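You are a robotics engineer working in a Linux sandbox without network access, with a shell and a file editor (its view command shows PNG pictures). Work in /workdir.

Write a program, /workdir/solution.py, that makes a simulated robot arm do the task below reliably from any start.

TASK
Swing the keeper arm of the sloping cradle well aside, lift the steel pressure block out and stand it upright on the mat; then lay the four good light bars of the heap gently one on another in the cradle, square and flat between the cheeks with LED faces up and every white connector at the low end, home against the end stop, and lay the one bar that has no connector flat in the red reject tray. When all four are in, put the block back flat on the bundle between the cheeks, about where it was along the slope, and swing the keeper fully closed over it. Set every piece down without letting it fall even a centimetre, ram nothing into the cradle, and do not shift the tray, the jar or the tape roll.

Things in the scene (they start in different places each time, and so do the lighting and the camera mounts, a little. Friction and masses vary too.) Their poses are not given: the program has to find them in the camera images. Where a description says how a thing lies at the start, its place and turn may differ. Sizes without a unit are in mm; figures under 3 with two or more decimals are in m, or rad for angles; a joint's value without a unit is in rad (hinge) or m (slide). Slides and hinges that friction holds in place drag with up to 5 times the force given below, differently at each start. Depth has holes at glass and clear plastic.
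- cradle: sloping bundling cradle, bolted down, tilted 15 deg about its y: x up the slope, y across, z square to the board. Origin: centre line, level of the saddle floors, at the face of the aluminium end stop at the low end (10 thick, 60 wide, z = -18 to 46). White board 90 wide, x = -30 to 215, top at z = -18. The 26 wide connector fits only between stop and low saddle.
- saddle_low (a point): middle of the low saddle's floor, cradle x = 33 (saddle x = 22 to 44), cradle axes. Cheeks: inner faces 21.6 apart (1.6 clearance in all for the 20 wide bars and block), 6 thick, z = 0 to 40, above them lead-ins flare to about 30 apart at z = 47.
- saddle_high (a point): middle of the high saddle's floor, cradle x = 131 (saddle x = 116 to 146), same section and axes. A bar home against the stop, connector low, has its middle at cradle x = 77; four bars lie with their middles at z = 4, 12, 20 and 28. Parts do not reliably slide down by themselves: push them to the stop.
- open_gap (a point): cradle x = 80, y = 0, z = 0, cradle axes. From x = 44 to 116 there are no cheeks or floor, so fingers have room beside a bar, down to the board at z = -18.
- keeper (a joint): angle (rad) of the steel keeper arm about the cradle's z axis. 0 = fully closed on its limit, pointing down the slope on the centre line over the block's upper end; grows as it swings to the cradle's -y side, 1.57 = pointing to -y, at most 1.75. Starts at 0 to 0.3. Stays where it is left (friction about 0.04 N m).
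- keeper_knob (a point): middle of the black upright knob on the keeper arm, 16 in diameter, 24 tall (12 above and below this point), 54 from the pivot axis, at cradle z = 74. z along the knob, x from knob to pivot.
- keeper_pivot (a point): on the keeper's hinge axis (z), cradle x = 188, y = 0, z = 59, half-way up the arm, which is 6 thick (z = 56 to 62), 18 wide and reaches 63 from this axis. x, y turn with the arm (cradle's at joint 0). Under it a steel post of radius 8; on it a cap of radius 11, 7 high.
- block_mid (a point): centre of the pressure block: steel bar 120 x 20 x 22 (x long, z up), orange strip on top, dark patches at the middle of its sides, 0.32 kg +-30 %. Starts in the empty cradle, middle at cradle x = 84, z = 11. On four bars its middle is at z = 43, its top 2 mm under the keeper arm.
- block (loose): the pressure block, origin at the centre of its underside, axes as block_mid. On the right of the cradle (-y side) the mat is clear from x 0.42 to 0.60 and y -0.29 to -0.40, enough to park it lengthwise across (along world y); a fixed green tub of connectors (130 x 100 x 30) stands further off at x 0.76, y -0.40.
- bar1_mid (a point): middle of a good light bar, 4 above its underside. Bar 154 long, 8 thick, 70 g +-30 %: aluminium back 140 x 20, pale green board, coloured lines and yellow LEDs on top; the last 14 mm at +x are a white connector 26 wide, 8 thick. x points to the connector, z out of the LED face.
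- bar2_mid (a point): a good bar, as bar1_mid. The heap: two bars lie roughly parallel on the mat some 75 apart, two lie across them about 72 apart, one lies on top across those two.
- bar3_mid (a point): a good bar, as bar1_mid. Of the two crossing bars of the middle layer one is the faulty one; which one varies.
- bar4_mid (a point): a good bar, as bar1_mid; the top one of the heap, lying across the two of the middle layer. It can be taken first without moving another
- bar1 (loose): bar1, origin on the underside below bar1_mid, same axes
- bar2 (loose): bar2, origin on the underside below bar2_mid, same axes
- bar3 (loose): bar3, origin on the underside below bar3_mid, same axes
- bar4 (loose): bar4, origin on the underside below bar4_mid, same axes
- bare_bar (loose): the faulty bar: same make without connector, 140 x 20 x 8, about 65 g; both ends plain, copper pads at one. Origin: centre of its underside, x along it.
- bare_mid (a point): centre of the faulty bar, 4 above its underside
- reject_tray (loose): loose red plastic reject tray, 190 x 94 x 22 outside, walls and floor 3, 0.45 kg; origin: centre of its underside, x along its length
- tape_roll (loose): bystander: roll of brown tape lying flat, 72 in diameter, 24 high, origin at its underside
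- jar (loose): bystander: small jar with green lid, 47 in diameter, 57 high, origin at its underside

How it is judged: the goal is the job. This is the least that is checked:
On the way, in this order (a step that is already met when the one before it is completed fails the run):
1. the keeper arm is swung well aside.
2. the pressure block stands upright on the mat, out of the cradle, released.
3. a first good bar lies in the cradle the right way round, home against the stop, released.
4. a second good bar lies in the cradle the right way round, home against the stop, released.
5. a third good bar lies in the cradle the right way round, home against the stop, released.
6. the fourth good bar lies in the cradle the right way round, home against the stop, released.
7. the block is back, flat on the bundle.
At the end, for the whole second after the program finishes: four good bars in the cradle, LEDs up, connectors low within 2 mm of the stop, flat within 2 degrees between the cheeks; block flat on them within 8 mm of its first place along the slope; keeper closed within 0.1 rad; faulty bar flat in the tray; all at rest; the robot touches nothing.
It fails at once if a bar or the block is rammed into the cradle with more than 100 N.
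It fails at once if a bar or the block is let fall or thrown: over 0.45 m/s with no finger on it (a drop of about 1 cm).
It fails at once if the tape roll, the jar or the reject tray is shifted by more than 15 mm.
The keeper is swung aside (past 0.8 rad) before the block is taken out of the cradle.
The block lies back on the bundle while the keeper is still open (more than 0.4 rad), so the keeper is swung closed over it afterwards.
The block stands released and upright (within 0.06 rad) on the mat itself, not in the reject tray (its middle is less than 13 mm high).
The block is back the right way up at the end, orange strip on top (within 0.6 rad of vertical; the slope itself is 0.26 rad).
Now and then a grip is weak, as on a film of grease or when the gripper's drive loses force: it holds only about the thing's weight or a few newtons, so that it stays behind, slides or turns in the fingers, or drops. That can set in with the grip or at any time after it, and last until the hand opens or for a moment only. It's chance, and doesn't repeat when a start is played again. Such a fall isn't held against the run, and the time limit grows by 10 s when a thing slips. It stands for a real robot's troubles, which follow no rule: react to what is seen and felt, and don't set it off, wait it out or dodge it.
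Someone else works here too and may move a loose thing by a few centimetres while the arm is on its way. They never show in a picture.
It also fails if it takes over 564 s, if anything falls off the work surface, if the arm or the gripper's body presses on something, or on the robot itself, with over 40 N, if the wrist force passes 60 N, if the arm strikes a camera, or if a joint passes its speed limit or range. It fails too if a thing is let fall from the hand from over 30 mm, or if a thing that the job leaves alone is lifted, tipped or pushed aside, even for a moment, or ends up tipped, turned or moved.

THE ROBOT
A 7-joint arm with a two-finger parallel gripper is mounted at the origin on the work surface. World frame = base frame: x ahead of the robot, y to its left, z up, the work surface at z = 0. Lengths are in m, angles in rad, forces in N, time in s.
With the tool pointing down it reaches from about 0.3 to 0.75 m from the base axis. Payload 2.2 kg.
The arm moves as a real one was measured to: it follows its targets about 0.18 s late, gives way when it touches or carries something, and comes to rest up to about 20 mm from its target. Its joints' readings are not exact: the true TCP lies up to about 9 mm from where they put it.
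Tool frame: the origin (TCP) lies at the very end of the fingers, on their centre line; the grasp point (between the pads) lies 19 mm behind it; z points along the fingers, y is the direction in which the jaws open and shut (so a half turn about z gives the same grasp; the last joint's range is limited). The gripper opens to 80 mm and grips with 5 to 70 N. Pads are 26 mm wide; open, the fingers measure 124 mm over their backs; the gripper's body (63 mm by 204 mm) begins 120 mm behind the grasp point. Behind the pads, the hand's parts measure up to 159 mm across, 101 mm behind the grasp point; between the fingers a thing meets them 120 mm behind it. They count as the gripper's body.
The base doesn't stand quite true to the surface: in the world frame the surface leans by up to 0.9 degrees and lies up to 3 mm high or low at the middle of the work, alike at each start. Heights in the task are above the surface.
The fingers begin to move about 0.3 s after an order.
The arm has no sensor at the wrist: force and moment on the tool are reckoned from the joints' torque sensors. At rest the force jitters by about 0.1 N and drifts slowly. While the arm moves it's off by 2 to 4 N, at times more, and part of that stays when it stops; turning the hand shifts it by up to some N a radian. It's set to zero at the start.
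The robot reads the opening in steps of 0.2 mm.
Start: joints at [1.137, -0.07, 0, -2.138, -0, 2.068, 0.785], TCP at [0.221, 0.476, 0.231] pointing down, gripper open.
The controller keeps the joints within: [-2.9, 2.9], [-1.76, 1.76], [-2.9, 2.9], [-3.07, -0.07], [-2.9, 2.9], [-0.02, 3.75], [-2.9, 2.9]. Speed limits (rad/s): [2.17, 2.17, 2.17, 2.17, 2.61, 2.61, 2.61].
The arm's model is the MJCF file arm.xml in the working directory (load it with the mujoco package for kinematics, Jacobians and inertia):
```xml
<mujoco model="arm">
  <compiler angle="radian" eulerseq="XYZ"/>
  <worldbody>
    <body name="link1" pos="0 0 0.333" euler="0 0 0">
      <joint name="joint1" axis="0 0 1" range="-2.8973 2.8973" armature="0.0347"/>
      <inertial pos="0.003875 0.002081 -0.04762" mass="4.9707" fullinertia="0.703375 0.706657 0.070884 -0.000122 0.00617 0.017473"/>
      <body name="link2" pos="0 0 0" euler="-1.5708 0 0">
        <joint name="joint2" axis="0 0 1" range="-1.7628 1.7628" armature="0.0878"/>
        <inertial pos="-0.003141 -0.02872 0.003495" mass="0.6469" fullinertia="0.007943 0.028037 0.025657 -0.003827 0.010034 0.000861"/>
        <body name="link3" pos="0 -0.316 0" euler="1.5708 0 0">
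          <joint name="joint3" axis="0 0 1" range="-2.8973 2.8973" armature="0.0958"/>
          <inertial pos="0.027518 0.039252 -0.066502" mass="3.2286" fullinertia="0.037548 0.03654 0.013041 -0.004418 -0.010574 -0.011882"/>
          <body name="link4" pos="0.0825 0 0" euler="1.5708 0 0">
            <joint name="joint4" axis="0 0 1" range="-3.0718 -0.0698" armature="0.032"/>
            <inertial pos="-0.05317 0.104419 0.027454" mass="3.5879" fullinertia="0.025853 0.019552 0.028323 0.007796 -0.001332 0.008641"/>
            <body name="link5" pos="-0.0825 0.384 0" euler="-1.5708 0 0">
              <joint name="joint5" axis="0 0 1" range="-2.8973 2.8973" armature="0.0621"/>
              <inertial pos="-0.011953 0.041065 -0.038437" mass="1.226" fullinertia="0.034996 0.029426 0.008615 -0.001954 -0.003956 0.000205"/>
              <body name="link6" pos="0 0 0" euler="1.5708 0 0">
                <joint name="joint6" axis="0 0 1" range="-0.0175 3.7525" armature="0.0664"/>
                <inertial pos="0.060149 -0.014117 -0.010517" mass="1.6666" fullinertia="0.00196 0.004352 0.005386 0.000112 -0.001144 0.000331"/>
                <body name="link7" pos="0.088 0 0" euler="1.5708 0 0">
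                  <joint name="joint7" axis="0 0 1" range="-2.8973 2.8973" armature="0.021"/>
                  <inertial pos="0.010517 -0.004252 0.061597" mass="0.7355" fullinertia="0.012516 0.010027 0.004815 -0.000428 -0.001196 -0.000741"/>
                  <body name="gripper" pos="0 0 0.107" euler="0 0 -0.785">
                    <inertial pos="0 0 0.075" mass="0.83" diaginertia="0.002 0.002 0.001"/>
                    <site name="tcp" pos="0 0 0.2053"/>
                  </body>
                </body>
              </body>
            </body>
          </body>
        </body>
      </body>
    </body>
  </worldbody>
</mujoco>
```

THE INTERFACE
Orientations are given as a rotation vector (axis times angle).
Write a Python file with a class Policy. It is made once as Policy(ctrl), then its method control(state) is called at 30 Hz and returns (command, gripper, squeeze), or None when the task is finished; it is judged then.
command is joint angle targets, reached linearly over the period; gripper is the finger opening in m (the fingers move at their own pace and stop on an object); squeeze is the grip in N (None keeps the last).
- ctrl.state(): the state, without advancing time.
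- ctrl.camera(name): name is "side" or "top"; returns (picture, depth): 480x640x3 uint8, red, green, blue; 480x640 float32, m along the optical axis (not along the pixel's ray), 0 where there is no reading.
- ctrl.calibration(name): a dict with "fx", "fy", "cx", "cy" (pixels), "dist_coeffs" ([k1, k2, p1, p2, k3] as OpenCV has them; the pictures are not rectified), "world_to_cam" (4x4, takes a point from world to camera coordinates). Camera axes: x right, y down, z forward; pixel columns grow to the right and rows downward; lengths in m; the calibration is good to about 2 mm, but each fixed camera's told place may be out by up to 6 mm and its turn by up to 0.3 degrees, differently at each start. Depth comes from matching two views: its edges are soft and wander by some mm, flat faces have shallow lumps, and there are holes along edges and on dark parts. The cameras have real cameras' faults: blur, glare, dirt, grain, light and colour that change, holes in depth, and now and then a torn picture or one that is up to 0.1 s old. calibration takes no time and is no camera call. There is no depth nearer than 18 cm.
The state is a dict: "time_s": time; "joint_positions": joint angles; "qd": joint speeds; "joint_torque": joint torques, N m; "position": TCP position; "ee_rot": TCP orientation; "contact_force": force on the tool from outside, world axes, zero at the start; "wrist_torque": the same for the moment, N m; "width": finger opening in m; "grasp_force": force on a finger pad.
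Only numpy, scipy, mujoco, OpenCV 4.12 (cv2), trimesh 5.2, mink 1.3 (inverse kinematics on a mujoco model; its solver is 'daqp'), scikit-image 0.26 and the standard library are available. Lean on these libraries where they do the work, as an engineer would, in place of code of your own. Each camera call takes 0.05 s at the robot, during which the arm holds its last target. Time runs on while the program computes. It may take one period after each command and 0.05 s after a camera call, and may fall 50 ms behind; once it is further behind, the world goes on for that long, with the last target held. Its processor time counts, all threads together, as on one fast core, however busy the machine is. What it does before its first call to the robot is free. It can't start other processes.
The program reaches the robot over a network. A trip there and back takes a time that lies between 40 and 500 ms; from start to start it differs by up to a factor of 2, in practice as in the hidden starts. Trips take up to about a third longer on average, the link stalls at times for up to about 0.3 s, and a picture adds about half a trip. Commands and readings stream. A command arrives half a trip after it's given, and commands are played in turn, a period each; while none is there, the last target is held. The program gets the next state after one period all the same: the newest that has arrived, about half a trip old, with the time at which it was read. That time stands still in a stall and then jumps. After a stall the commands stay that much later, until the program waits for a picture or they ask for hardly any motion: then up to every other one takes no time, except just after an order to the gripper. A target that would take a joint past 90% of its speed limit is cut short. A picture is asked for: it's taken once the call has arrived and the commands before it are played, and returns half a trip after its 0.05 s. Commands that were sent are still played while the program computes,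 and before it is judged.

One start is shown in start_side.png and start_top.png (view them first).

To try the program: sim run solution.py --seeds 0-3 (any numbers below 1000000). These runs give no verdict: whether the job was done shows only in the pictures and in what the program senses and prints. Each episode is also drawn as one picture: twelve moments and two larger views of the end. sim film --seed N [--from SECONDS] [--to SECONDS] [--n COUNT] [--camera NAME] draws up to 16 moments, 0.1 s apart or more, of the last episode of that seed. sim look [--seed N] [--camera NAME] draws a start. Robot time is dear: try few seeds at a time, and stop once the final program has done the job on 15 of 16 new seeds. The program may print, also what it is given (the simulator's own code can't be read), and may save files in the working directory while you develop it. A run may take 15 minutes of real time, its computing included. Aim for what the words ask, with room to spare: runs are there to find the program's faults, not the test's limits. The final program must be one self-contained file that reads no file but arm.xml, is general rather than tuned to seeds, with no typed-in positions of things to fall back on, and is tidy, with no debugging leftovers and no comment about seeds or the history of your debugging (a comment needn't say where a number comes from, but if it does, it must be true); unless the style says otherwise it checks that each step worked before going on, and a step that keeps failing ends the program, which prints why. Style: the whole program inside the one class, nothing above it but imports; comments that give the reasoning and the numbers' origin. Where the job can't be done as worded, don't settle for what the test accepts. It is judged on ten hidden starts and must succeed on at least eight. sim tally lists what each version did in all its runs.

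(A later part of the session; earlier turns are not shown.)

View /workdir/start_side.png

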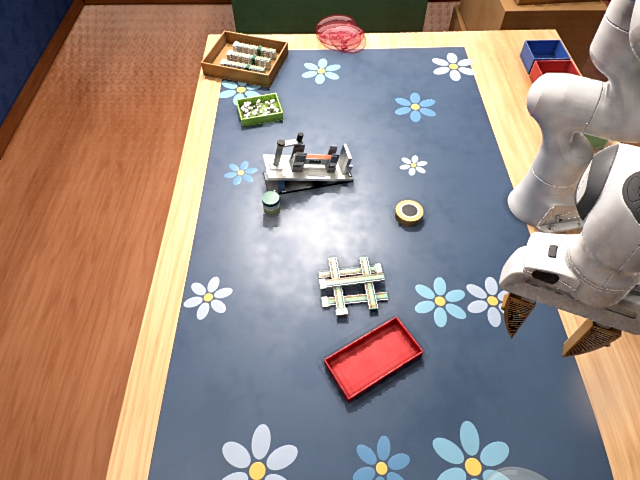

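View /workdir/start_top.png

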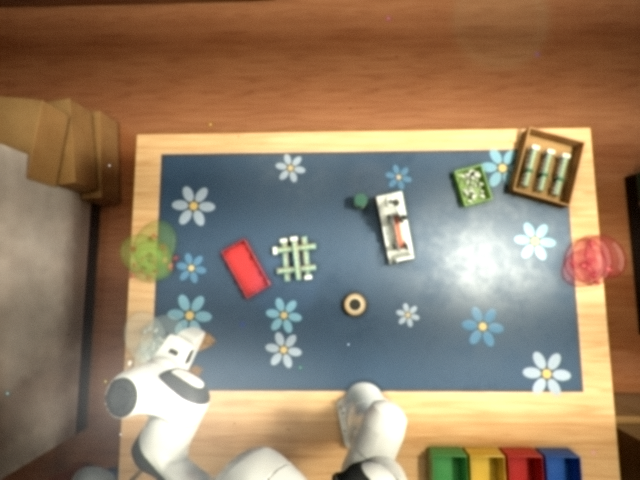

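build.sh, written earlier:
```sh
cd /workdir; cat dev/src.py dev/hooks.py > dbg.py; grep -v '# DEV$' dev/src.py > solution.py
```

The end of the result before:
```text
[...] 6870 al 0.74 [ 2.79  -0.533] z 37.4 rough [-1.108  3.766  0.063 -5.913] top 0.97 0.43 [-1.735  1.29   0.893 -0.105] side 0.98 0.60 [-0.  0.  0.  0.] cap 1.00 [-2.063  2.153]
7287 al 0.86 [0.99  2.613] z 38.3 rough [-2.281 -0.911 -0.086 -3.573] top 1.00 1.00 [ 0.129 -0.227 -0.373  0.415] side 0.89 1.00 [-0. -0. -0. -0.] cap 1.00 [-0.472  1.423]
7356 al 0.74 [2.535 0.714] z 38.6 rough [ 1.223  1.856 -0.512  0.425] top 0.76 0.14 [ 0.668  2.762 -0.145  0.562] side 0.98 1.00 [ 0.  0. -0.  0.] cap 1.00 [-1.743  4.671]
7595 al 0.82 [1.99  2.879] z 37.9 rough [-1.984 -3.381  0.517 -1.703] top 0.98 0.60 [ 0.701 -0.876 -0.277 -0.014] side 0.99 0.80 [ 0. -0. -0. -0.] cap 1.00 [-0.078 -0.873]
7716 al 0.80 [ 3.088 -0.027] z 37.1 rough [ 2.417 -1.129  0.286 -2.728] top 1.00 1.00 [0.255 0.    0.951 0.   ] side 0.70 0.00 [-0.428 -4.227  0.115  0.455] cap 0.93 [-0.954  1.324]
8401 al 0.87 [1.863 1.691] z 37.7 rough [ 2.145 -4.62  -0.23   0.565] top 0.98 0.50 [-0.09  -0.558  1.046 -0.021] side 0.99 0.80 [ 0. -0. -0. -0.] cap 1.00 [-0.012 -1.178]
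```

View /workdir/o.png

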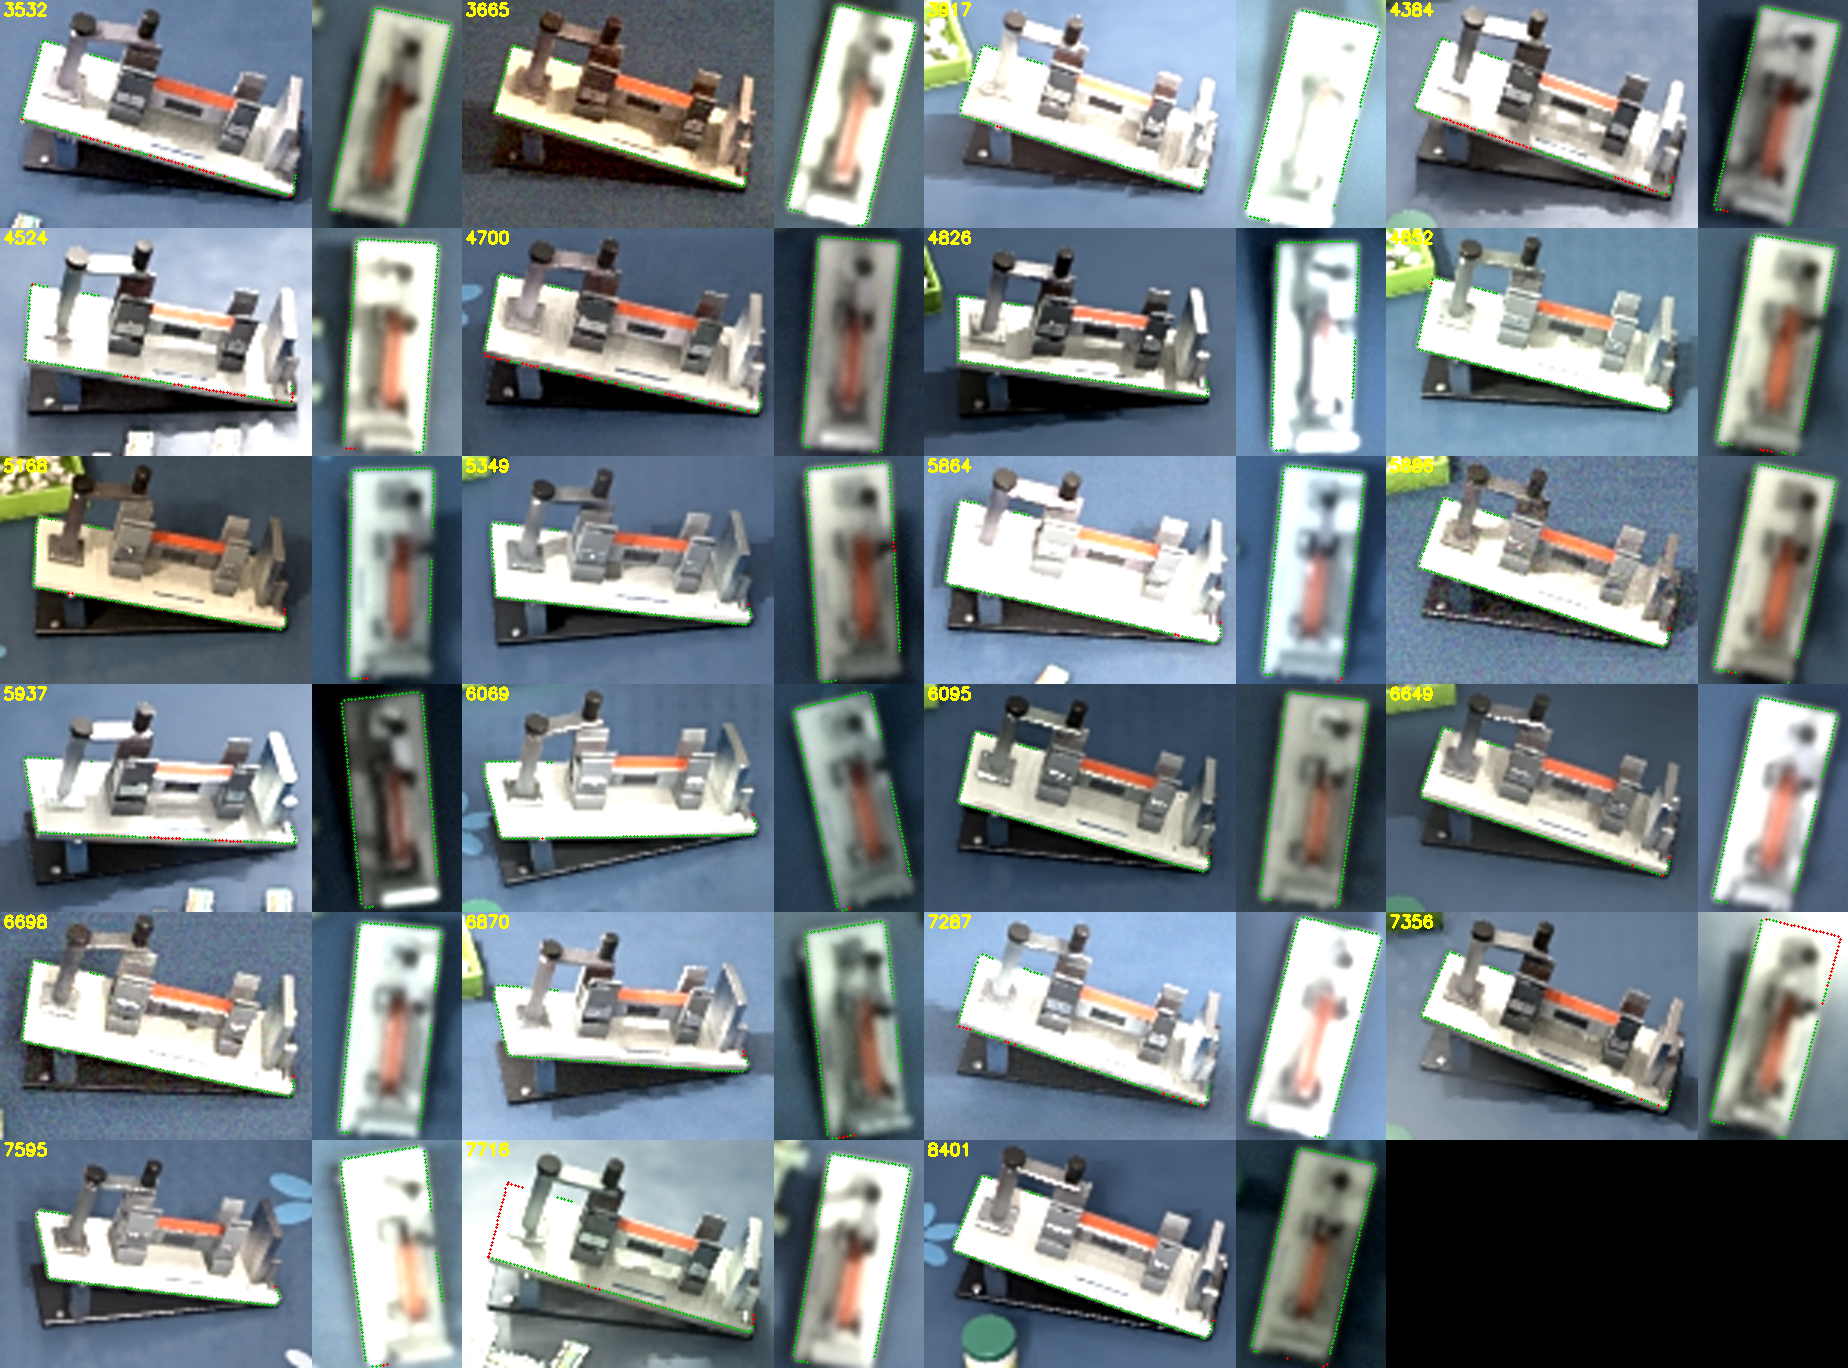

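```bash
cd /workdir && cat dev/src.py | sed -n 1,620p
```

```bash
cd /workdir && cat dev/st.py dev/starts.py dev/view.py dev/ed.py dev/build.sh dev/hooks.py; ls data; sim tally
```

```text
import itertools
from types import SimpleNamespace

import cv2
import mink
import mujoco
import numpy as np
from scipy import ndimage
from scipy.optimize import least_squares
from scipy.spatial.transform import Rotation


class Policy:
    """Bundles four light bars in the sloping cradle.

    The job is a generator, job(), that control() advances by one period at a time.

    Everything is placed in one world: the side camera's, levelled to the mat. The top camera is registered to it,
    and the arm's kinematics are fitted to it by touching the mat in that camera's view. Things are found in
    height maps and then placed closely by fitting their known outlines to the sharper side picture. What is finer
    than the cameras can tell (the slot's middle, the floor, the end stop) is felt.

    Lengths are in m, except the arguments of lattice(), which are in mm as in the task's description.
    """

    RATE = 30
    SLOPE = np.radians(15)
    LAYER = 0.008  # a bar's thickness
    BLOCK = 0.022  # the block's height
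    GRID = (0.24, -0.52, 0.002, 300, 550)  # height maps: first x, first y, cell, rows, columns
    FLIP = np.diag([1.0, -1, -1, 1])  # from the tool's frame to one whose z points away from the work

    # The arm is a spring and damper on each joint plus one on the flange, with dry friction in the joints.
    # The figures are rounded from a fit to a recording of this arm following sine waves in free air.
    JOINT_K, HAND_K = np.array([40, 30, 50, 25, 35, 25, 10.0]), np.repeat([400, 15.0], 3)
    JOINT_D, HAND_D = np.array([4, 6, 5, 5, 3, 2, 1.0]), np.repeat([37, 2.0], 3)
    FRICTION = np.array([0.72, 1.1, 0.65, 0.95, 0.77, 0.53, 0.46])  # N m
    SAG = 2.4  # N on the flange that the arm's own gravity compensation misses

    class Setback(Exception):
        """A step did not work out. It is tried again; outside attempt() it ends the program."""

    def __init__(self, ctrl):
        self.ctrl, self.state = ctrl, ctrl.state()
        self.cams = {name: self.camera_model(name) for name in ("side", "top")}

        self.model = mujoco.MjModel.from_xml_path("arm.xml")
        self.data = mujoco.MjData(self.model)
        self.ik = mink.Configuration(self.model)
        elbow_up = mink.PostureTask(self.model, cost=[0, 0, 0.02, 0, 0, 0, 0], gain=0.03)
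        elbow_up.set_target(np.zeros(7))
        self.ik_tasks = [mink.FrameTask("tcp", "site", 1.0, 1.0), elbow_up]
        self.ik_limits = [mink.ConfigurationLimit(self.model, min_distance_from_limits=0.08)]

        # Where the arm is wanted, and what is fed forward to get it there.
        self.q = self.command = np.array(self.state["joint_positions"])
        self.pose = self.pose_at(self.hand(), yaw=self.q[0] + 0.785 - self.q[6])
        self.speed, self.slid = np.zeros(7), np.zeros(7)
        self.friction, self.bias = self.FRICTION.copy(), np.zeros(7)
        self.load, self.push = 0.0, np.zeros(3)
        self.lag = 0.6  # s from a command to the reading that shows it; measured at the start
        self.opening, self.squeeze = 0.08, 20
        self.forces = [np.zeros(3)] * 4

        self.cradle = None  # the cradle's frame as the cameras see it
        self.slot = None  # the same frame as the hand feels it
        self.block_x = 0.084  # the block's first place along the slope
        self.depth_error = 0.0  # of the top camera, in the slot
        self.tidy = None  # height map of the last time that all was well in the cradle
        self.scene = None  # the last survey
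        self.held = None  # the piece in the fingers
        self.doubted = None  # where the last look before a grasp failed to find the piece
        self.steps = self.job()

    def control(self, state):
        self.state = state
        try:
            next(self.steps)
        except StopIteration:
            print("Done.")
            return None
        except self.Setback as setback:
            print(f"Giving up: {setback}.")
            return None
        return self.command, self.opening, self.squeeze

    # ------------------------------------------------------------------ the job

    def job(self):
        self.first_look()
        yield from self.calibrate()
        yield from self.set_keeper(1.6, 0.4)
        yield from self.take_block_out()
        yield from self.sort_bars()
        yield from self.put_block_back()
        yield from self.set_keeper(0.0, 0.09)
        if not self.slot_holds(4 * self.LAYER + self.BLOCK):
            raise self.Setback("the block no longer lies flat on the bundle")

    def attempt(self, step):
        """Runs a step, frees the hand if it goes wrong, and surveys the outcome. Says whether it ran through."""
        worked = True
        try:
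            yield from step
        except self.Setback as setback:
            print(f"At {self.state['time_s']:.0f} s: {setback}.")
            worked = False
            yield from self.free_hand()
        yield from self.survey()
        return worked

    def free_hand(self):
        """A piece that is still held is laid on the mat, where it can be seen and taken afresh."""
        try:
            yield from self.rest()
            self.adopt_pose()
            if self.held:
                spot = self.free_spot(self.pose, 0.1, [self.backdrop()])
                yield from self.lay_down(self.frame(spot, self.heading(self.cradle)), 0.05)
                return
        except self.Setback:
            if self.held:
                raise
            yield from self.rest()
        yield from self.release()

    def set_keeper(self, goal, tolerance):
        for _ in range(4):
            yield from self.attempt(self.swing_keeper(self.find_keeper(), goal))
            if abs(self.find_keeper() - goal) < tolerance:
                return
        raise self.Setback("the keeper will not swing to where it should")

    def take_block_out(self):
        self.tidy = self.scene.from_above
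        block = self.block(self.cradle @ self.frame((self.block_x, 0, 0)), in_cradle=True)
        for earlier_tries in range(4):
            yield from self.attempt(self.block_to_mat(block, untouched=not earlier_tries))
            block = self.find_block()
            if block:
                self.tidy = self.scene.from_above
                return
            block = self.stray(self.block(None), 0.0)
            if block is None:
                raise self.Setback("the block is not to be seen, or not upright")
        raise self.Setback("the block will not come out onto the mat")

    def sort_bars(self):
        """Always the highest free bar: the good ones into the cradle, the bare one into the tray."""
        seated, rejected, setbacks, bar = 0, False, 0, None
        while seated < 4 or not rejected:
            if setbacks > 8:
                raise self.Setback("the bars keep going wrong")
            # The bar of a step that went wrong may have stayed in the cradle, neatly or askew.
            if bar and bar.good and self.slot_holds(self.LAYER * (seated + 1)):
                step = self.push_home_again(seated)
            else:
                bar = (bar and self.stray(bar, self.LAYER * seated)) or self.find_bar(seated < 4, not rejected)
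                if bar is None:
                    setbacks += 3
                    print("No bar is to be seen lying free with its LEDs up.")
                    yield from self.survey()
                    continue
                step = self.bar_to_cradle(bar, seated) if bar.good else self.bar_to_tray(bar)
            worked = yield from self.attempt(step)
            if bar.good and worked and self.slot_holds(self.LAYER * (seated + 1)):
                seated, bar, self.tidy = seated + 1, None, self.scene.from_above
            elif not bar.good and self.bare_bar_is_rejected():
                rejected, bar = True, None
            else:
                setbacks += 1
                if seated and self.slot_top() < self.LAYER * seated and not self.slot_holds(self.LAYER * seated):
                    seated = max(0, round(self.slot_top() / self.LAYER))  # a seated bar came out with the last one

    def put_block_back(self):
        for _ in range(4):
            block = self.find_block() or self.block_on_bundle() or self.stray(self.block(None), 4 * self.LAYER)
            if block is None:
                raise self.Setback("the block is not to be seen, or not upright")
            yield from self.attempt(self.block_to_cradle(block))
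            block = self.block_on_bundle()
            if block and abs(self.apply(np.linalg.inv(self.slot), block.pose[:3, 3])[0] - self.block_x) < 0.004:
                return
        raise self.Setback("the block will not go back on the bundle")

    # ------------------------------------------------------------------ the steps

    def swing_keeper(self, angle, goal):
        """Cages the knob loosely between the fingers and carries it round, the hand turning with it."""
        def at(angle, lift=0.0):
            # The tips run 5 mm above the keeper's arm.
            return self.pose_at(self.cradle @ self.knob_place(angle), (0, 0, lift - 0.007),
                                self.heading(self.cradle) + angle)

        self.opening = 0.04
        yield from self.travel(at(angle, 0.032), 0.2)
        yield from self.settle(0.0015)
        if (yield from self.glide((at(angle), 0.03), until=self.touching)):
            raise self.Setback("a finger came down on the keeper")
        yield from self.jaws(0.019, 10)
        yield from self.glide(*[(at(a), 0.03) for a in np.linspace(angle, goal, 8)[1:]], until=self.pressed(14))
        if goal < 0.1:
            # The hinge drags with up to 3.7 N at the knob, which holds the soft arm back; 8 N take it to the limit.
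            yield from self.lean(8 * self.cradle[:3, 1], 0.7)
        yield from self.rest()
        self.note("keeper hand", self.apply(np.linalg.inv(self.cradle), self.hand()[:3, 3]) * 1000, self.force())  # DEV
        yield from self.release(0.04)

    def block_to_mat(self, block, untouched):
        spot = self.free_spot((0.45, -0.35), 0.09, [self.backdrop()])  # near the strip that the task keeps clear
        self.note("spot", spot)  # DEV
        from_floor = untouched or self.slot_holds(self.BLOCK)
        yield from self.grasp(block, self.heading(self.cradle) if from_floor else None)
        taken_at = block.grip[0, 3]
        if from_floor:
            yield from self.feel_slot()
        yield from self.show_over_cradle(self.slot @ self.frame((self.block_x, 0, 0)))
        untouched &= not block.unsure
        if untouched:
            self.block_x += np.clip(block.grip[0, 3] - taken_at, -0.004, 0.004)
        sunk = yield from self.lay_down(self.frame(spot, np.pi / 2), 0.03)
        if untouched and abs(sunk) < 0.002:
            # The block came off the slot's floor, so meeting the mat early or late tells that floor's height.
            self.slot = self.slot @ self.frame((0, 0, 0.0004 - sunk))

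    def feel_slot(self):
        """With the block held between the cheeks, finds the middle of its play across and in turn.

        The slot has 0.8 mm to spare on either side, which is less than the cameras can tell.
        """
        yield from self.glide((self.backed_off(0.027), 0.03))
        middle = []
        # Against the arm's springs these swings press with about 5 N and 0.8 N m.
        for k, swing in enumerate((np.r_[self.cradle[:3, 1] * 0.011, 0, 0, 0], np.r_[0, 0, 0, 0, 0, 0.04])):
            felt = []
            for _ in self.sway(swing):
                hand = np.linalg.inv(self.cradle) @ self.hand()
                felt.append((hand[1, 3], np.arctan(hand[1, 0] / hand[0, 0]))[k])
                yield
            self.note("slot", min(felt) * 1000, max(felt) * 1000)  # DEV
            middle.append((min(felt) + max(felt)) / 2)
        pivot = self.frame((0.082, 0, 0))  # half-way between the saddles
        self.slot = self.cradle @ pivot @ self.frame((0, middle[0], 0), middle[1]) @ np.linalg.inv(pivot)
        yield from self.glide((self.carrying(self.slot, (self.block_x, 0, 0.055)), 0.03))

    def block_to_cradle(self, block):
        yield from self.grasp(block)
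        yield from self.put_in_slot(self.either_way(self.slot @ self.frame((self.block_x, 0, 4 * self.LAYER))))
        yield from self.release()

    def home(self, layer):
        """The place of a bar in the bundle, connector against the stop."""
        return self.slot @ self.frame((0.077, 0, self.LAYER * layer), np.pi)

    def bar_to_cradle(self, bar, layer):
        home = self.home(layer)
        yield from self.grasp(bar, self.grasp_yaw(bar.pose, home))
        # The connector fits between stop and saddle from 0 to 8 mm short of home. The stop is felt about 1 mm
        # lower than it is seen, so 3 mm short is the middle of that.
        yield from self.put_in_slot(home, -0.003)
        yield from self.push_home(home, 0.003 - self.piece_in(home)[0])

    def push_home(self, home, distance):
        """Slides the held bar down the slope and lets go. It is home when 4 N more move it no further."""
        down_slope, up = home[:3, 0], home[:3, 2]
        self.push = -up
        yield from self.glide((self.pose + np.r_[down_slope * distance, 0, 0, 0], 0.01))
        before, stalled = -np.inf, False
        for newtons in (5, 9, 13):
            yield from self.lean(newtons * down_slope - up, 0.4)
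            yield from self.rest()
            now = self.piece_in(home)[0]
            self.note("pushed", newtons, self.piece_in(home) * 1000, home[:3, :3].T @ self.force(), self.state["grasp_force"])  # DEV
            stalled, before = now - before < 0.0008, now  # the fingers alone bend 0.3 to 0.5 mm under 4 N
            if stalled or now > 0.011:  # lying flat, it was at most 8 mm from home; so the fingers are sliding
                break
        yield from self.release()
        if not (stalled and -0.008 < now < 0.011):
            raise self.Setback("the bar was not felt to meet the stop")

    def push_home_again(self, layer):
        """For a bar that lies flat in the slot, but was not felt to meet the stop."""
        home = self.home(layer)
        yield from self.grasp(self.bar(home, True, in_cradle=True))
        self.load = 0.0
        yield from self.push_home(home, 0.005)

    def bar_to_tray(self, bar):
        yield from self.grasp(bar)
        for tries_left in (2, 1, 0):
            tray = self.find_tray()
            floor = self.either_way(tray @ self.frame((0, 0, 0.003)))
            yield from self.carry(self.carrying(floor, (0, 0, 0.05)))
            yield from self.settle(0.002, 2)
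            # Last look: someone may have moved the tray meanwhile.
            fit = self.fit_tray(self.shoot("side"), tray)
            self.note("tray", fit.x * 1000, fit.support, fit.end_support, fit=fit)  # DEV
            if not tries_left or (fit.support > 0.6 and fit.end_support > 0.3 and np.linalg.norm(fit.x[:2]) < 0.008):
                break
            yield from self.survey()
< truncated lines 301-358 >
...hing")
        if self.touching():  # on what the piece lies on: the tips must not drag on it
            self.adopt_pose()
            yield from self.glide((self.backed_off(0.001), 0.01))
        for _ in range(3):
            yield from self.jaws(0.0, piece.squeeze)
            self.note("closed", self.apply(np.linalg.inv(T), self.hand()[:3, 3]) * 1000, self.state["width"], self.state["grasp_force"])  # DEV
            if not 0.012 < self.state["width"] < 0.0225:  # 20 mm read as 15 to 18, as the fingers bend
                raise self.Setback("the fingers did not close on the piece")
            if self.state["grasp_force"] > 0.85 * piece.squeeze:
                break
            print(f"At {self.state['time_s']:.0f} s: the grip feels weak; gripping again.")
            yield from self.jaws(0.03)
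        else:
            raise self.Setback("the grip stays weak")
        # The pads centre the piece and square it up, but leave it as it was along and up.
        seen = np.linalg.inv(self.hand()) @ T
        piece.grip = self.frame((seen[0, 3], 0, seen[2, 3]), 0 if seen[0, 0] > 0 else np.pi, np.arcsin(seen[2, 0]))
        self.held, self.load = piece, piece.weight
        self.adopt_pose()

    def last_look(self, piece):
        """Someone may have moved the piece since the survey; but if a fresh survey shows it unmoved, that counts."""
        place = piece.pose[:3, 3]
        if self.doubted is not None and np.linalg.norm(place - self.doubted) < 0.003:
            return
        fit = self.fit_lying(self.shoot("side"), piece.image, piece.shape, piece.pose)
        self.note("hover", fit.x * 1000, fit.support, fit.end_support, fit=fit)  # DEV
        if fit.support < 0.55 or fit.end_support < 0.25 or np.linalg.norm(fit.x[:2]) > 0.004:
            self.doubted = place
            raise self.Setback("the piece is not where it was seen")

    def carrying(self, T, offset=(0, 0, 0)):
        """The hand pose that puts the held piece at `offset` in the frame T."""
        hand = T @ self.frame(offset) @ np.linalg.inv(self.held.grip)
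        pose = self.pose_at(hand)
        if self.tool_frame(pose)[:3, 0] @ hand[:3, 0] < 0:
            pose[5] += np.pi
        pose[5] += 2 * np.pi * round((self.easy_yaw(T[:3, 3]) - pose[5]) / (2 * np.pi))
        return pose

    def either_way(self, T):
        """For a piece that may lie either way round: T or its half turn, whichever is easier for the wrist."""
        return min((T, T @ self.frame((0, 0, 0), np.pi)),
                   key=lambda T: abs(self.carrying(T)[5] - self.easy_yaw(T[:3, 3])))

    def piece_in(self, T):
        """Where the held piece is in the frame T."""
        return self.apply(np.linalg.inv(T), (self.hand() @ self.held.grip)[:3, 3])

    def carry(self, goal):
        """Carries low, so that a piece that slips has not far to fall, but high if the way leads over the cradle.

        A piece comes to the cradle and leaves it sideways, without turning, so that its ends miss the keeper.
        """
        def beside(pose, other):
            here, there = self.apply(np.linalg.inv(self.cradle), [pose[:3], other[:3]])
            if abs(here[0] - 0.075) > 0.05 or abs(here[1]) > 0.02:
                return np.r_[pose[:2], 0.1, pose[3:]]
            return np.r_[self.apply(self.cradle, (here[0], 0.12 * np.sign(there[1]), 0.088)), pose[3:]]

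        yield from self.glide((self.backed_off(0.02), 0.04))
        if np.linalg.norm(goal[:2] - self.pose[:2]) < 0.06 and abs(goal[5] - self.pose[5]) < 0.1:
            yield from self.travel(goal, goal[2])
            return
        first, last = beside(self.pose, goal), beside(goal, self.pose)
        tall = self.apply(self.cradle, np.vstack([self.lattice(range(0, 200, 20), (0,), (50,)), (0.188, -0.054, 0.08)]))
        gaps = np.linalg.norm(np.linspace(first[:2], last[:2], 30)[:, None] - tall[:, :2], axis=2)
        if gaps.min() < 0.1:
            yield from self.travel(goal, 0.205)
        else:
            leaving = first[2] if np.any(first[:2] != self.pose[:2]) else 0.1
            yield from self.travel(goal, leaving, (first, last), descend_from=0.1)

    def show_over_cradle(self, seat):
        """Holds the piece over its seat, where the side camera sees its ends against plain mat; checks the grip."""
        over = seat @ self.frame((0, 0, -self.apply(np.linalg.inv(self.slot), seat[:3, 3])[2]))  # at floor level
        ends = self.lattice([*range(-88, -45, 4), *range(48, 89, 4)], (-14, 0, 14), (-3, 4, 11))

        def clutter(offset):
            behind = self.colours(self.scene.side, self.apply(over @ self.frame(offset), ends))[:, 0]
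            return np.percentile(behind, 95) - np.median(behind) + 200 * np.linalg.norm(offset)

        down_slope = -np.sign(seat[:3, 0] @ self.slot[:3, 0])
        offset = min(self.lattice((0, 25 * down_slope), (0,), range(88, 140, 12)), key=clutter)
        self.note("show", offset, clutter(offset) - 200 * np.linalg.norm(offset))  # DEV
        yield from self.carry(self.carrying(over, offset))
        yield from self.settle(0.002, 1)
        if not (self.check_grip() or self.check_grip()):  # a picture may be torn
            raise self.Setback("the piece cannot be made out in the fingers")

    def put_in_slot(self, seat, along=0.0):
        yield from self.show_over_cradle(seat)
        above_lead_ins = 0.055 - self.apply(np.linalg.inv(self.slot), seat[:3, 3])[2]
        yield from self.glide((self.carrying(seat, (along, 0, above_lead_ins + 0.02)), 0.08),
                              (self.carrying(seat, (along, 0, above_lead_ins)), 0.05))
        yield from self.settle(0.0006)
        self.note("above", self.piece_in(seat) * 1000, seat[:3, :3].T @ self.force())  # DEV
        aims = np.array([(0, 0), (2.5, 0), (-2.5, 0), (0, 1.5), (0, -1.5)]) / 1000
        yield from self.lower_onto(seat, 0.005 if self.held.unsure else 0.003, aims + (along, 0))

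    def lay_down(self, T, clearance):
        """Lays the held piece on the mat at T, and tells at what height by the readings it came to rest."""
        T = self.either_way(T)
        yield from self.carry(self.carrying(T, (0, 0, clearance)))
        yield from self.settle(0.002, 2)
        yield from self.lower_onto(T, 0.006)
        height = self.piece_in(T)[2]
        yield from self.release()
        return height

    def lower_onto(self, T, within, aims=((0, 0), (0, 0))):
        """Lowers the held piece until it rests on the xy plane of T. If it catches, tries the next of the aims."""
        for x, y in aims:
            yield from self.glide((self.carrying(T, (x, y, self.piece_in(T)[2])), 0.02))
            # Aiming 3 mm too deep leaves the soft arm pressing with some 3 N. Speeds are low because
            # the arm runs on for the whole lag, at about 1 N per mm, before a catch is known.
            yield from self.glide((self.carrying(T, (x, y, 0.006)), 0.02), (self.carrying(T, (x, y, -0.003)), 0.012),
                                  until=self.pressed(6))
            yield from self.rest()
            self.note("lowered", self.piece_in(T) * 1000, T[:3, :3].T @ self.force())  # DEV
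            self.adopt_pose()
            if self.held.unsure and self.piece_in(T)[2] < 0.008:
                # It may be askew in the fingers and down at one end only: a light grip lets it turn flat.
                yield from self.jaws(0.0, 10)
                yield from self.glide((self.backed_off(-0.006), 0.012))
                yield from self.rest()
                self.adopt_pose()
                self.note("flattened", self.piece_in(T) * 1000)  # DEV
                self.squeeze = self.held.squeeze
            if self.piece_in(T)[2] < within:
                self.load = 0.0
                return
            yield from self.glide((self.backed_off(0.007), 0.02))
            yield from self.rest()
        raise self.Setback("the piece keeps catching on its way down")

    def release(self, opening=0.036):
        self.adopt_pose()
        self.held, self.load = None, 0.0
        yield from self.jaws(opening)
        yield from self.glide((self.backed_off(0.045), 0.08))

    # ------------------------------------------------------------------ hand and eye

    def first_look(self):
        start = self.ctrl.state()["time_s"]
        side, top = self.shoot("side", 3), self.shoot("top", 3)
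        self.lag = 0.7 * (self.state["time_s"] - start) / 6  # a picture takes about one and a half trips
        self.level_camera(side)
        self.level_camera(top)
        self.register_top(side, top)
        self.set_scene(side, top)
        self.cradle = self.slot = self.find_cradle()
        # The block is known to lie in the slot, which shows how far the top camera's depth is off there.
        self.depth_error = self.slot_top() - self.BLOCK
        if abs(self.depth_error) > 0.006:
            raise self.Setback("the block is not in the cradle")
        self.note("cradle", self.cradle[:3, 3], self.heading(self.cradle), self.lag, self.depth_error)  # DEV

    def calibrate(self):
        """Readings and cameras each err by up to a centimetre. Touching the mat in the side camera's view ties them."""
        bar = self.find_bar(True, True)
        if bar is None:
            raise self.Setback("no bars are to be seen")
        heap, cradle = bar.pose[:3, 3], self.apply(self.cradle, (0.08, 0, 0))
        sightings, touches, spots = [], [], []
        self.opening = 0.04
        # Three touches that span the work; the last two places are spares.
        for near in (heap + (0, 0.1, 0), (0.3, 0), cradle + (0.05, 0, 0), heap, cradle):
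            spots.append(self.free_spot(near, 0.065, [(spot, 0.2) for spot in spots[-2:]]))
            unsure = 0.012 if touches else 0.028
            yield from self.travel(self.facing_camera(spots[-1] + (0, 0, 0.08)), 0.19)
            if not (yield from self.glide((self.facing_camera(spots[-1] + (0, 0, unsure)), 0.05), until=self.touching)):
                yield from self.settle(0.002, 2)
                yield from self.glide((self.facing_camera(spots[-1] - (0, 0, unsure)), 0.011), until=self.touching)
            yield from self.hold(0.1)
            pixel = self.find_fingertips(self.shoot("side"))
            if self.touching() and abs(self.hand()[2, 3]) < 0.7 * unsure and pixel is not None:
                sightings.append((self.state["joint_positions"], pixel))
                touches.append(self.state["joint_positions"])
                self.fit_kinematics(sightings, touches)
            if len(touches) == 3:
                break
        else:
            raise self.Setback("the fingertips could not be both seen and felt on the mat")
        # One more sighting, where it matters most.
        yield from self.travel(self.facing_camera(cradle + (0, 0, 0.135)), 0.19)
        yield from self.rest()
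        pixel = self.find_fingertips(self.shoot("side"))
        if pixel is not None:
            self.fit_kinematics(sightings + [(self.state["joint_positions"], pixel)], touches)

    def facing_camera(self, xyz):
        """The pose that shows the side camera both fingers edge on."""
        sight = self.cams["side"].pose[:3, 3] - xyz
        return self.pose_at(self.frame(xyz, np.arctan2(sight[1], sight[0])), yaw=np.pi / 2)

    def find_fingertips(self, side):
        """The pixel at which the side picture shows the point between the fingertips, or None."""
        half = self.state["width"] * 500
        # A finger is a 26 mm wide wedge; its profile (height, thickness) was measured in side pictures.
        profile = ((0, 0), (0, 2.2), (-15, 9.9), (-35, 19.5), (-55, 27.5), (-55, 0))
        fingers = [np.vstack([self.lattice((-13, 13), [s * (half + y)], [z]) for z, y in profile]) for s in (-1, 1)]
        T, across = self.tcp(), side.cam.pose[:3, :2]

        def place(x):
            return self.frame(across @ x) @ T

        def lower(points):
            return points[:, 2] > -0.05

        steps = np.arange(-0.026, 0.027, 0.002)
        start = self.best_contrast(side, self.orange, fingers, place, itertools.product(steps, steps), lower)
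        fit = self.fit_outline(side, self.orange, fingers, lambda x: place(start + x), (0.005, 0.005), lower, 2.0, False)
        self.note("fingers", start + fit.x, fit.support, fit=fit)  # DEV
        return self.project(side.cam, fit.pose[None, :3, 3])[0] if fit.support > 0.75 else None

    def fit_kinematics(self, sightings, touches):
        """Fits the base's shift and turn, and the errors of joint readings 2 to 6, and writes them into the model."""
        spread = np.repeat([0.01, 0.005], [6, 5])
        tips = self.lattice((-13, 13), (-20, 20), (0,))

        def misfit(x):
            turn = Rotation.from_rotvec(x[3:6])
            self.model.body("link1").pos = x[:3] + turn.apply((0, 0, 0.333))
            self.model.body("link1").quat = turn.as_quat(scalar_first=True)
            self.model.qpos0[1:6] = -x[6:]
            # A sighting is good to about 0.3 pixels, a touch to 0.5 mm; a touch also presses about 0.5 mm in.
            seen = [self.project(self.cams["side"], self.tcp(q)[None, :3, 3])[0] - pixel for q, pixel in sightings]
            felt = [self.apply(self.tcp(q), tips)[:, 2].min() + 0.0005 for q in touches]
            return np.r_[np.ravel(seen) / 0.3, np.array(felt) / 0.0005, x / spread]

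        best = least_squares(misfit, np.zeros(11), x_scale=spread).x
        misfit(best)
        self.note("kin", best * 1000, misfit(best)[:-11])  # DEV
        self.pose = self.pose_at(self.tcp(self.q) @ self.FLIP, yaw=self.pose[5])

    def check_grip(self):
        """Sees how the piece really sits in the fingers: it may have slid or turned. Says whether it was seen."""
        piece, side = self.held, self.shoot("side")
        hand = self.hand()

        def moved(along, across, up, tilt):
            return self.frame((along, across, up), 0, tilt) @ piece.grip

        def beside_fingers(points):
            return abs(self.apply(piece.grip, points)[:, 0]) > 0.022

        def connector(T):
            return np.clip(self.blueness(side, T, 70) - self.blueness(side, T, -70), -0.3, 0.3)

        # A small miss up or down the picture is the hand's error across, which feel_slot() has allowed for.
        fit = self.fit_outline(side, piece.image, piece.shape, lambda x: hand @ moved(x[0], x[1], 0, x[2]),
                               (0.004, 0.002, 0.03), beside_fingers, 2.5)
        self.note("grip", fit.x * 1000, fit.support, fit.end_support, connector(fit.pose), fit=fit)  # DEV
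        piece.unsure |= piece.good and connector(fit.pose) < -0.1
        if fit.support > 0.7 and fit.end_support > 0.3 and abs(fit.x[1]) < 0.0035 and not piece.unsure:
            piece.grip = moved(fit.x[0], 0, 0, fit.x[2])
            return True
        starts = list(itertools.product(np.arange(-0.033, 0.034, 0.003), np.arange(-0.012, 0.009, 0.004),
                                        np.arange(-0.6, 0.61, 0.05)))
        options = []
```

```text
from view import *
np.set_printoptions(precision=2,suppress=True,linewidth=190)
G={}; exec(open('dbg.py').read(),G); B=G['Base']
def start(i):
    d=pickle.load(open(f'data/start_{i}.pkl','rb'))
    class C:
        i=0
        def calibration(s,n): return d['cal_'+n]
        def state(s): return d['state']
        def camera(s,n): s.i+=1; return d[n][s.i%3]
    P=B(C()); P.N=[]; P.note=lambda *a,**k:P.N.append((a,k)); P.get=lambda n:[a[1:] for a,k in P.N if a[0]==n]; P.d=d; return P
def draw(fit,size=(110,80),sc=4,txt='',im=None):
    px,gd,rgb=fit.dbg; c=((px.min(0)+px.max(0))/2-np.array(size)/2).astype(int)
    im=up(cv2.copyMakeBorder(rgb[...,::-1].astype(np.uint8),100,100,100,100,0)[c[1]+100:c[1]+100+size[1],c[0]+100:c[0]+100+size[0]],sc)
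    for p,g in zip(px,gd): cv2.circle(im,tuple(((p-c+.5)*sc).astype(int).tolist()),1,(0,200,0) if g else (0,0,255),-1)
    cv2.putText(im,txt,(3,15),0,.55,(0,255,255),2); return im
IDS=sorted(f[11:15] for f in glob.glob('data/start_*'))
from view import *
np.set_printoptions(precision=2,suppress=True,linewidth=190)
G={}; exec(open('dbg.py').read(),G); B=G['Base']; ims=[]
for f in sorted(glob.glob('data/start_*')):
    d=pickle.load(open(f,'rb'))
    class C:
        i=0
        def calibration(s,n): return d['cal_'+n]
        def state(s): return d['state']
        def camera(s,n): s.i+=1; return d[n][s.i%3]
    P=B(C()); N=[]; P.note=lambda *a,**k:N.append((a,k)); get=lambda n:[a[1:] for a,k in N if a[0]==n]
    try:
        P.first_look(); k=P.find_keeper(); b=P.find_bar(1,1); t=P.find_tray()
        print(f[11:15],'cr',P.cradle[:3,3]*1000,'%.2f s%.2f de %.1f'%(P.heading(P.cradle),get('board')[0][0],P.depth_error*1000),'kp %.2f s%.2f'%(k,get('keeper')[0][2]),'tray %.2f'%get('findtray')[0][1],t[:2,3],'bar',[(x[0],x[1][:2],round(x[3]*1000,1),x[4],round(x[5],2)) for x in get('bar')],[c.round() for F,c in P.faces() if F[2,3]>.02][:1],'park',P.free_spot((.45,-.35),.09,[P.backdrop()])[:2])
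    except Exception as e: print(f,repr(e))
    ims.append(np.hstack([d['side'][0][0][90:410,190:500,::-1],d['top'][0][0][140:330,190:510,::-1].transpose(1,0,2)[::-1,::-1][:,::-1]]))
cv2.imwrite('o.png',np.vstack([np.hstack(ims[i:i+4]) for i in range(0,len(ims),4)]))
import sys; sys.path.insert(0,'.')
from v import *
def rd(id):
    f=open(f'data/run_{id}/log.pkl','rb'); R=[]
    while 1:
        try: R.append(pickle.load(f))
        except Exception: return R
def sheet(R,names=None,fn='o.png',t0=0,t1=1e9,size=(80,60),sc=5,cols=5):
    ims=[]
    for r in R:
        if r[0]=='fit' and (not names or r[1] in names) and t0<=r[2]<=t1:
            px,gd,_=r[3]; c=((px.min(0)+px.max(0))/2-np.array(size)/2).astype(int)
            im=up(cv2.copyMakeBorder(r[4][...,::-1],100,100,100,100,0)[c[1]+100:c[1]+100+size[1],c[0]+100:c[0]+100+size[0]],sc)
            for p,g in zip(px,gd): cv2.circle(im,tuple(((p-c+.5)*sc).astype(int).tolist()),1,(0,200,0) if g else (0,0,255),-1)
            cv2.putText(im,'%s %.0f'%(r[1],r[2]),(3,15),0,.55,(0,255,255),2); ims.append(im)
    ims+=[ims[0]*0]*(-len(ims)%cols); cv2.imwrite(fn,np.vstack([np.hstack(ims[i:i+cols]) for i in range(0,len(ims),cols)]))
def trace(R,t0,t1,fn='o2.png'):
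    L=[r[1] for r in R if r[0]=='st' and t0<=r[1]['time_s']<=t1]; g=lambda k:np.array([l[k] for l in L]); C=[r for r in R if r[0]=='ctx'][-1][2]
    a=(g('act')[:,:3]-C[:3,3])@C[:3,:3]*1000; rf=(g('ref')[:,:3]-C[:3,3])@C[:3,:3]*1000
    plot(g('time_s'),[('x',np.c_[a[:,0],rf[:,0]]),('y',np.c_[a[:,1],rf[:,1]]),('z',np.c_[a[:,2],rf[:,2]]),('rot err',np.clip(np.degrees(g('act')-g('ref'))[:,3:],-3,3)),('F',g('contact_force')@C[:3,:3]),('w',np.clip(np.c_[g('width'),g('open')]*1000,0,42)),('gf',g('grasp_force'))],tags=g('tag'),fn=fn,H=190)
import os
def pics(id):
    out=[]
    for f in sorted(glob.glob(f'data/run_{id}/p*.pkl')):
        n,im,d,st=pickle.load(open(f,'rb')); out.append((n,im,d.astype(np.float32)/1e4,st))
    return out
def surveys(id):
    """groups of 2 side + 2 top (or the first 3+3)"""
    P=pics(id); S=[P[:6]]; i=6
    while i<len(P)-3:
        if [p[0] for p in P[i:i+4]]==['side','side','top','top']: S.append(P[i:i+4]); i+=4
        else: i+=1
    return S
def load_policy(id):
    G={}; exec(open('dbg.py').read(),G); B=G['Base']; R=rd(id); cal=R[0][1]; ctx=[r for r in R if r[0]=='ctx'][-1]; st=[r for r in R if r[0]=='st'][0][1]
    class C:
        q={'side':[],'top':[]}
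        def calibration(s,n): return cal[n]
        def state(s): return st
        def camera(s,n): r=s.q[n].pop(0); s.q[n].append(r); return r
    P=B(C()); P.notes=[]; P.note=lambda *a,**k:P.notes.append((a,k))
    for n in ctx[1]: P.cams[n].pose=ctx[1][n]
    P.cradle=P.slot=ctx[2]
    def use(g):
        for n in('side','top'): P.ctrl.q[n]=[(p[1],p[2]) for p in g if p[0]==n]
        P.set_scene(P.shoot('side',len(P.ctrl.q['side'])),P.shoot('top',len(P.ctrl.q['top'])))
    P.use=use; return P

def sub(fn,*pairs):
    s=open(fn).read()
    for a,b in pairs:
        assert a in s,(fn,a); s=s.replace(a,b)
    open(fn,'w').write(s)
def between(fn,a,b,new):
    s=open(fn).read(); i=s.index(a); j=s.index(b,i) if b else len(s); open(fn,'w').write(s[:i]+new+s[j:])
cd /workdir; cat dev/src.py dev/hooks.py > dbg.py; grep -v '# DEV$' dev/src.py > solution.py


import os, pickle, time, traceback
np.set_printoptions(precision=3, suppress=True, linewidth=200)
Base = Policy
class Tap:
    def __init__(s, c, d): s.c, s.d, s.n = c, d, 0
    def state(s): return s.c.state()
    def calibration(s, n): return s.c.calibration(n)
    def camera(s, n):
        r = s.c.camera(n); s.n += 1
        with open(f'{s.d}/p{s.n:03d}.pkl', 'wb') as f: pickle.dump((n, r[0], (r[1]*1e4).astype(np.uint16), s.c.state()), f)
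        return r
class Policy(Base):
    def __init__(s, ctrl):
        cal = {n: ctrl.calibration(n) for n in ('side', 'top')}
        s.id = '%04d' % (int(abs(cal['side']['world_to_cam'][0, 3])*1e5) % 10000); print('ID', s.id)
        d = f'data/run_{s.id}'; os.makedirs(d, exist_ok=True)
        for f in os.listdir(d): os.remove(d+'/'+f)
        s.f = open(d+'/log.pkl', 'wb'); pickle.dump(('cal', cal), s.f); s.tag = ''; s.txt = open(d+'/log.txt', 'w')
        super().__init__(Tap(ctrl, d))
    def note(s, name, *a, fit=None):
        s.tag = name
        print('%.1f' % s.state['time_s'], name, *[('%.4g' % x if isinstance(x, float) else x) for x in a], file=s.txt, flush=True)
        if fit is not None and hasattr(fit, 'dbg'):
            px, gd, rgb = fit.dbg; c = np.clip(((px.min(0)+px.max(0))/2-(60, 50)).astype(int), 0, (520, 380))
            pickle.dump(('fit', name, s.state['time_s'], (px-c, gd, 0), rgb[c[1]:c[1]+100, c[0]:c[0]+120].astype(np.uint8)), s.f)
    def control(s, st):
        try: r = super().control(st)
        except Exception: print(traceback.format_exc()); r = None
        pickle.dump(('st', dict(st, ref=s.pose.copy(), act=s.reached(), open=s.opening, tag=s.tag)), s.f)
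        if r is None: print('fr', s.friction, 'bias', s.bias)
        if r is None or s.tag != getattr(s, 'tag0', ''):
            s.tag0 = s.tag; pickle.dump(('ctx', {n: c.pose for n, c in s.cams.items()}, s.cradle), s.f); s.f.flush()
        return r
cap0_916.pkl
cap1_913.pkl
cap2_917.pkl
cap3_911.pkl
ex1.pkl
ex2.pkl
idx.npy
run_3665
run_4700
run_4852
run_5168
run_5864
run_6069
run_8401
start_3532.pkl
start_3665.pkl
start_3917.pkl
start_4384.pkl
start_4524.pkl
start_4700.pkl
start_4826.pkl
start_4852.pkl
start_5168.pkl
start_5349.pkl
start_5864.pkl
start_5886.pkl
start_5937.pkl
start_6069.pkl
start_6095.pkl
start_6649.pkl
start_6698.pkl
start_6870.pkl
start_7287.pkl
start_7356.pkl
start_7595.pkl
start_7716.pkl
start_8401.pkl
version 1, cap.py: 4 runs, on seeds 0-3; peak wrist force 0 N, highest fall 0 mm, largest shift of a thing to be left alone 0 mm
version 2, ex1.py: 1 runs, on seeds 0; peak wrist force 21 N, highest fall 0 mm, largest shift of a thing to be left alone 0 mm
version 3, ex2.py: 1 runs, on seeds 0; peak wrist force 8 N, highest fall 0 mm, largest shift of a thing to be left alone 0 mm
version 4, dbg.py: 1 runs, on seeds 0; peak wrist force 15 N, highest fall 0 mm, largest shift of a thing to be left alone 0 mm
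version 5, dbg.py: 2 runs, on seeds 0-1; peak wrist force 8 N, highest fall 0 mm, largest shift of a thing to be left alone 0 mm
version 6, dbg.py: 3 runs, on seeds 2-4; peak wrist force 50 N, highest fall 0 mm, largest shift of a thing to be left alone 0 mm
version 7, dbg.py: 4 runs, on seeds 1,5-7; peak wrist force 15 N, highest fall 1 mm, largest shift of a thing to be left alone 0 mm
version 8, cap.py: 16 runs, on seeds 8-23; peak wrist force 0 N, highest fall 0 mm, largest shift of a thing to be left alone 0 mm
The program as it stands hasn't run.
```

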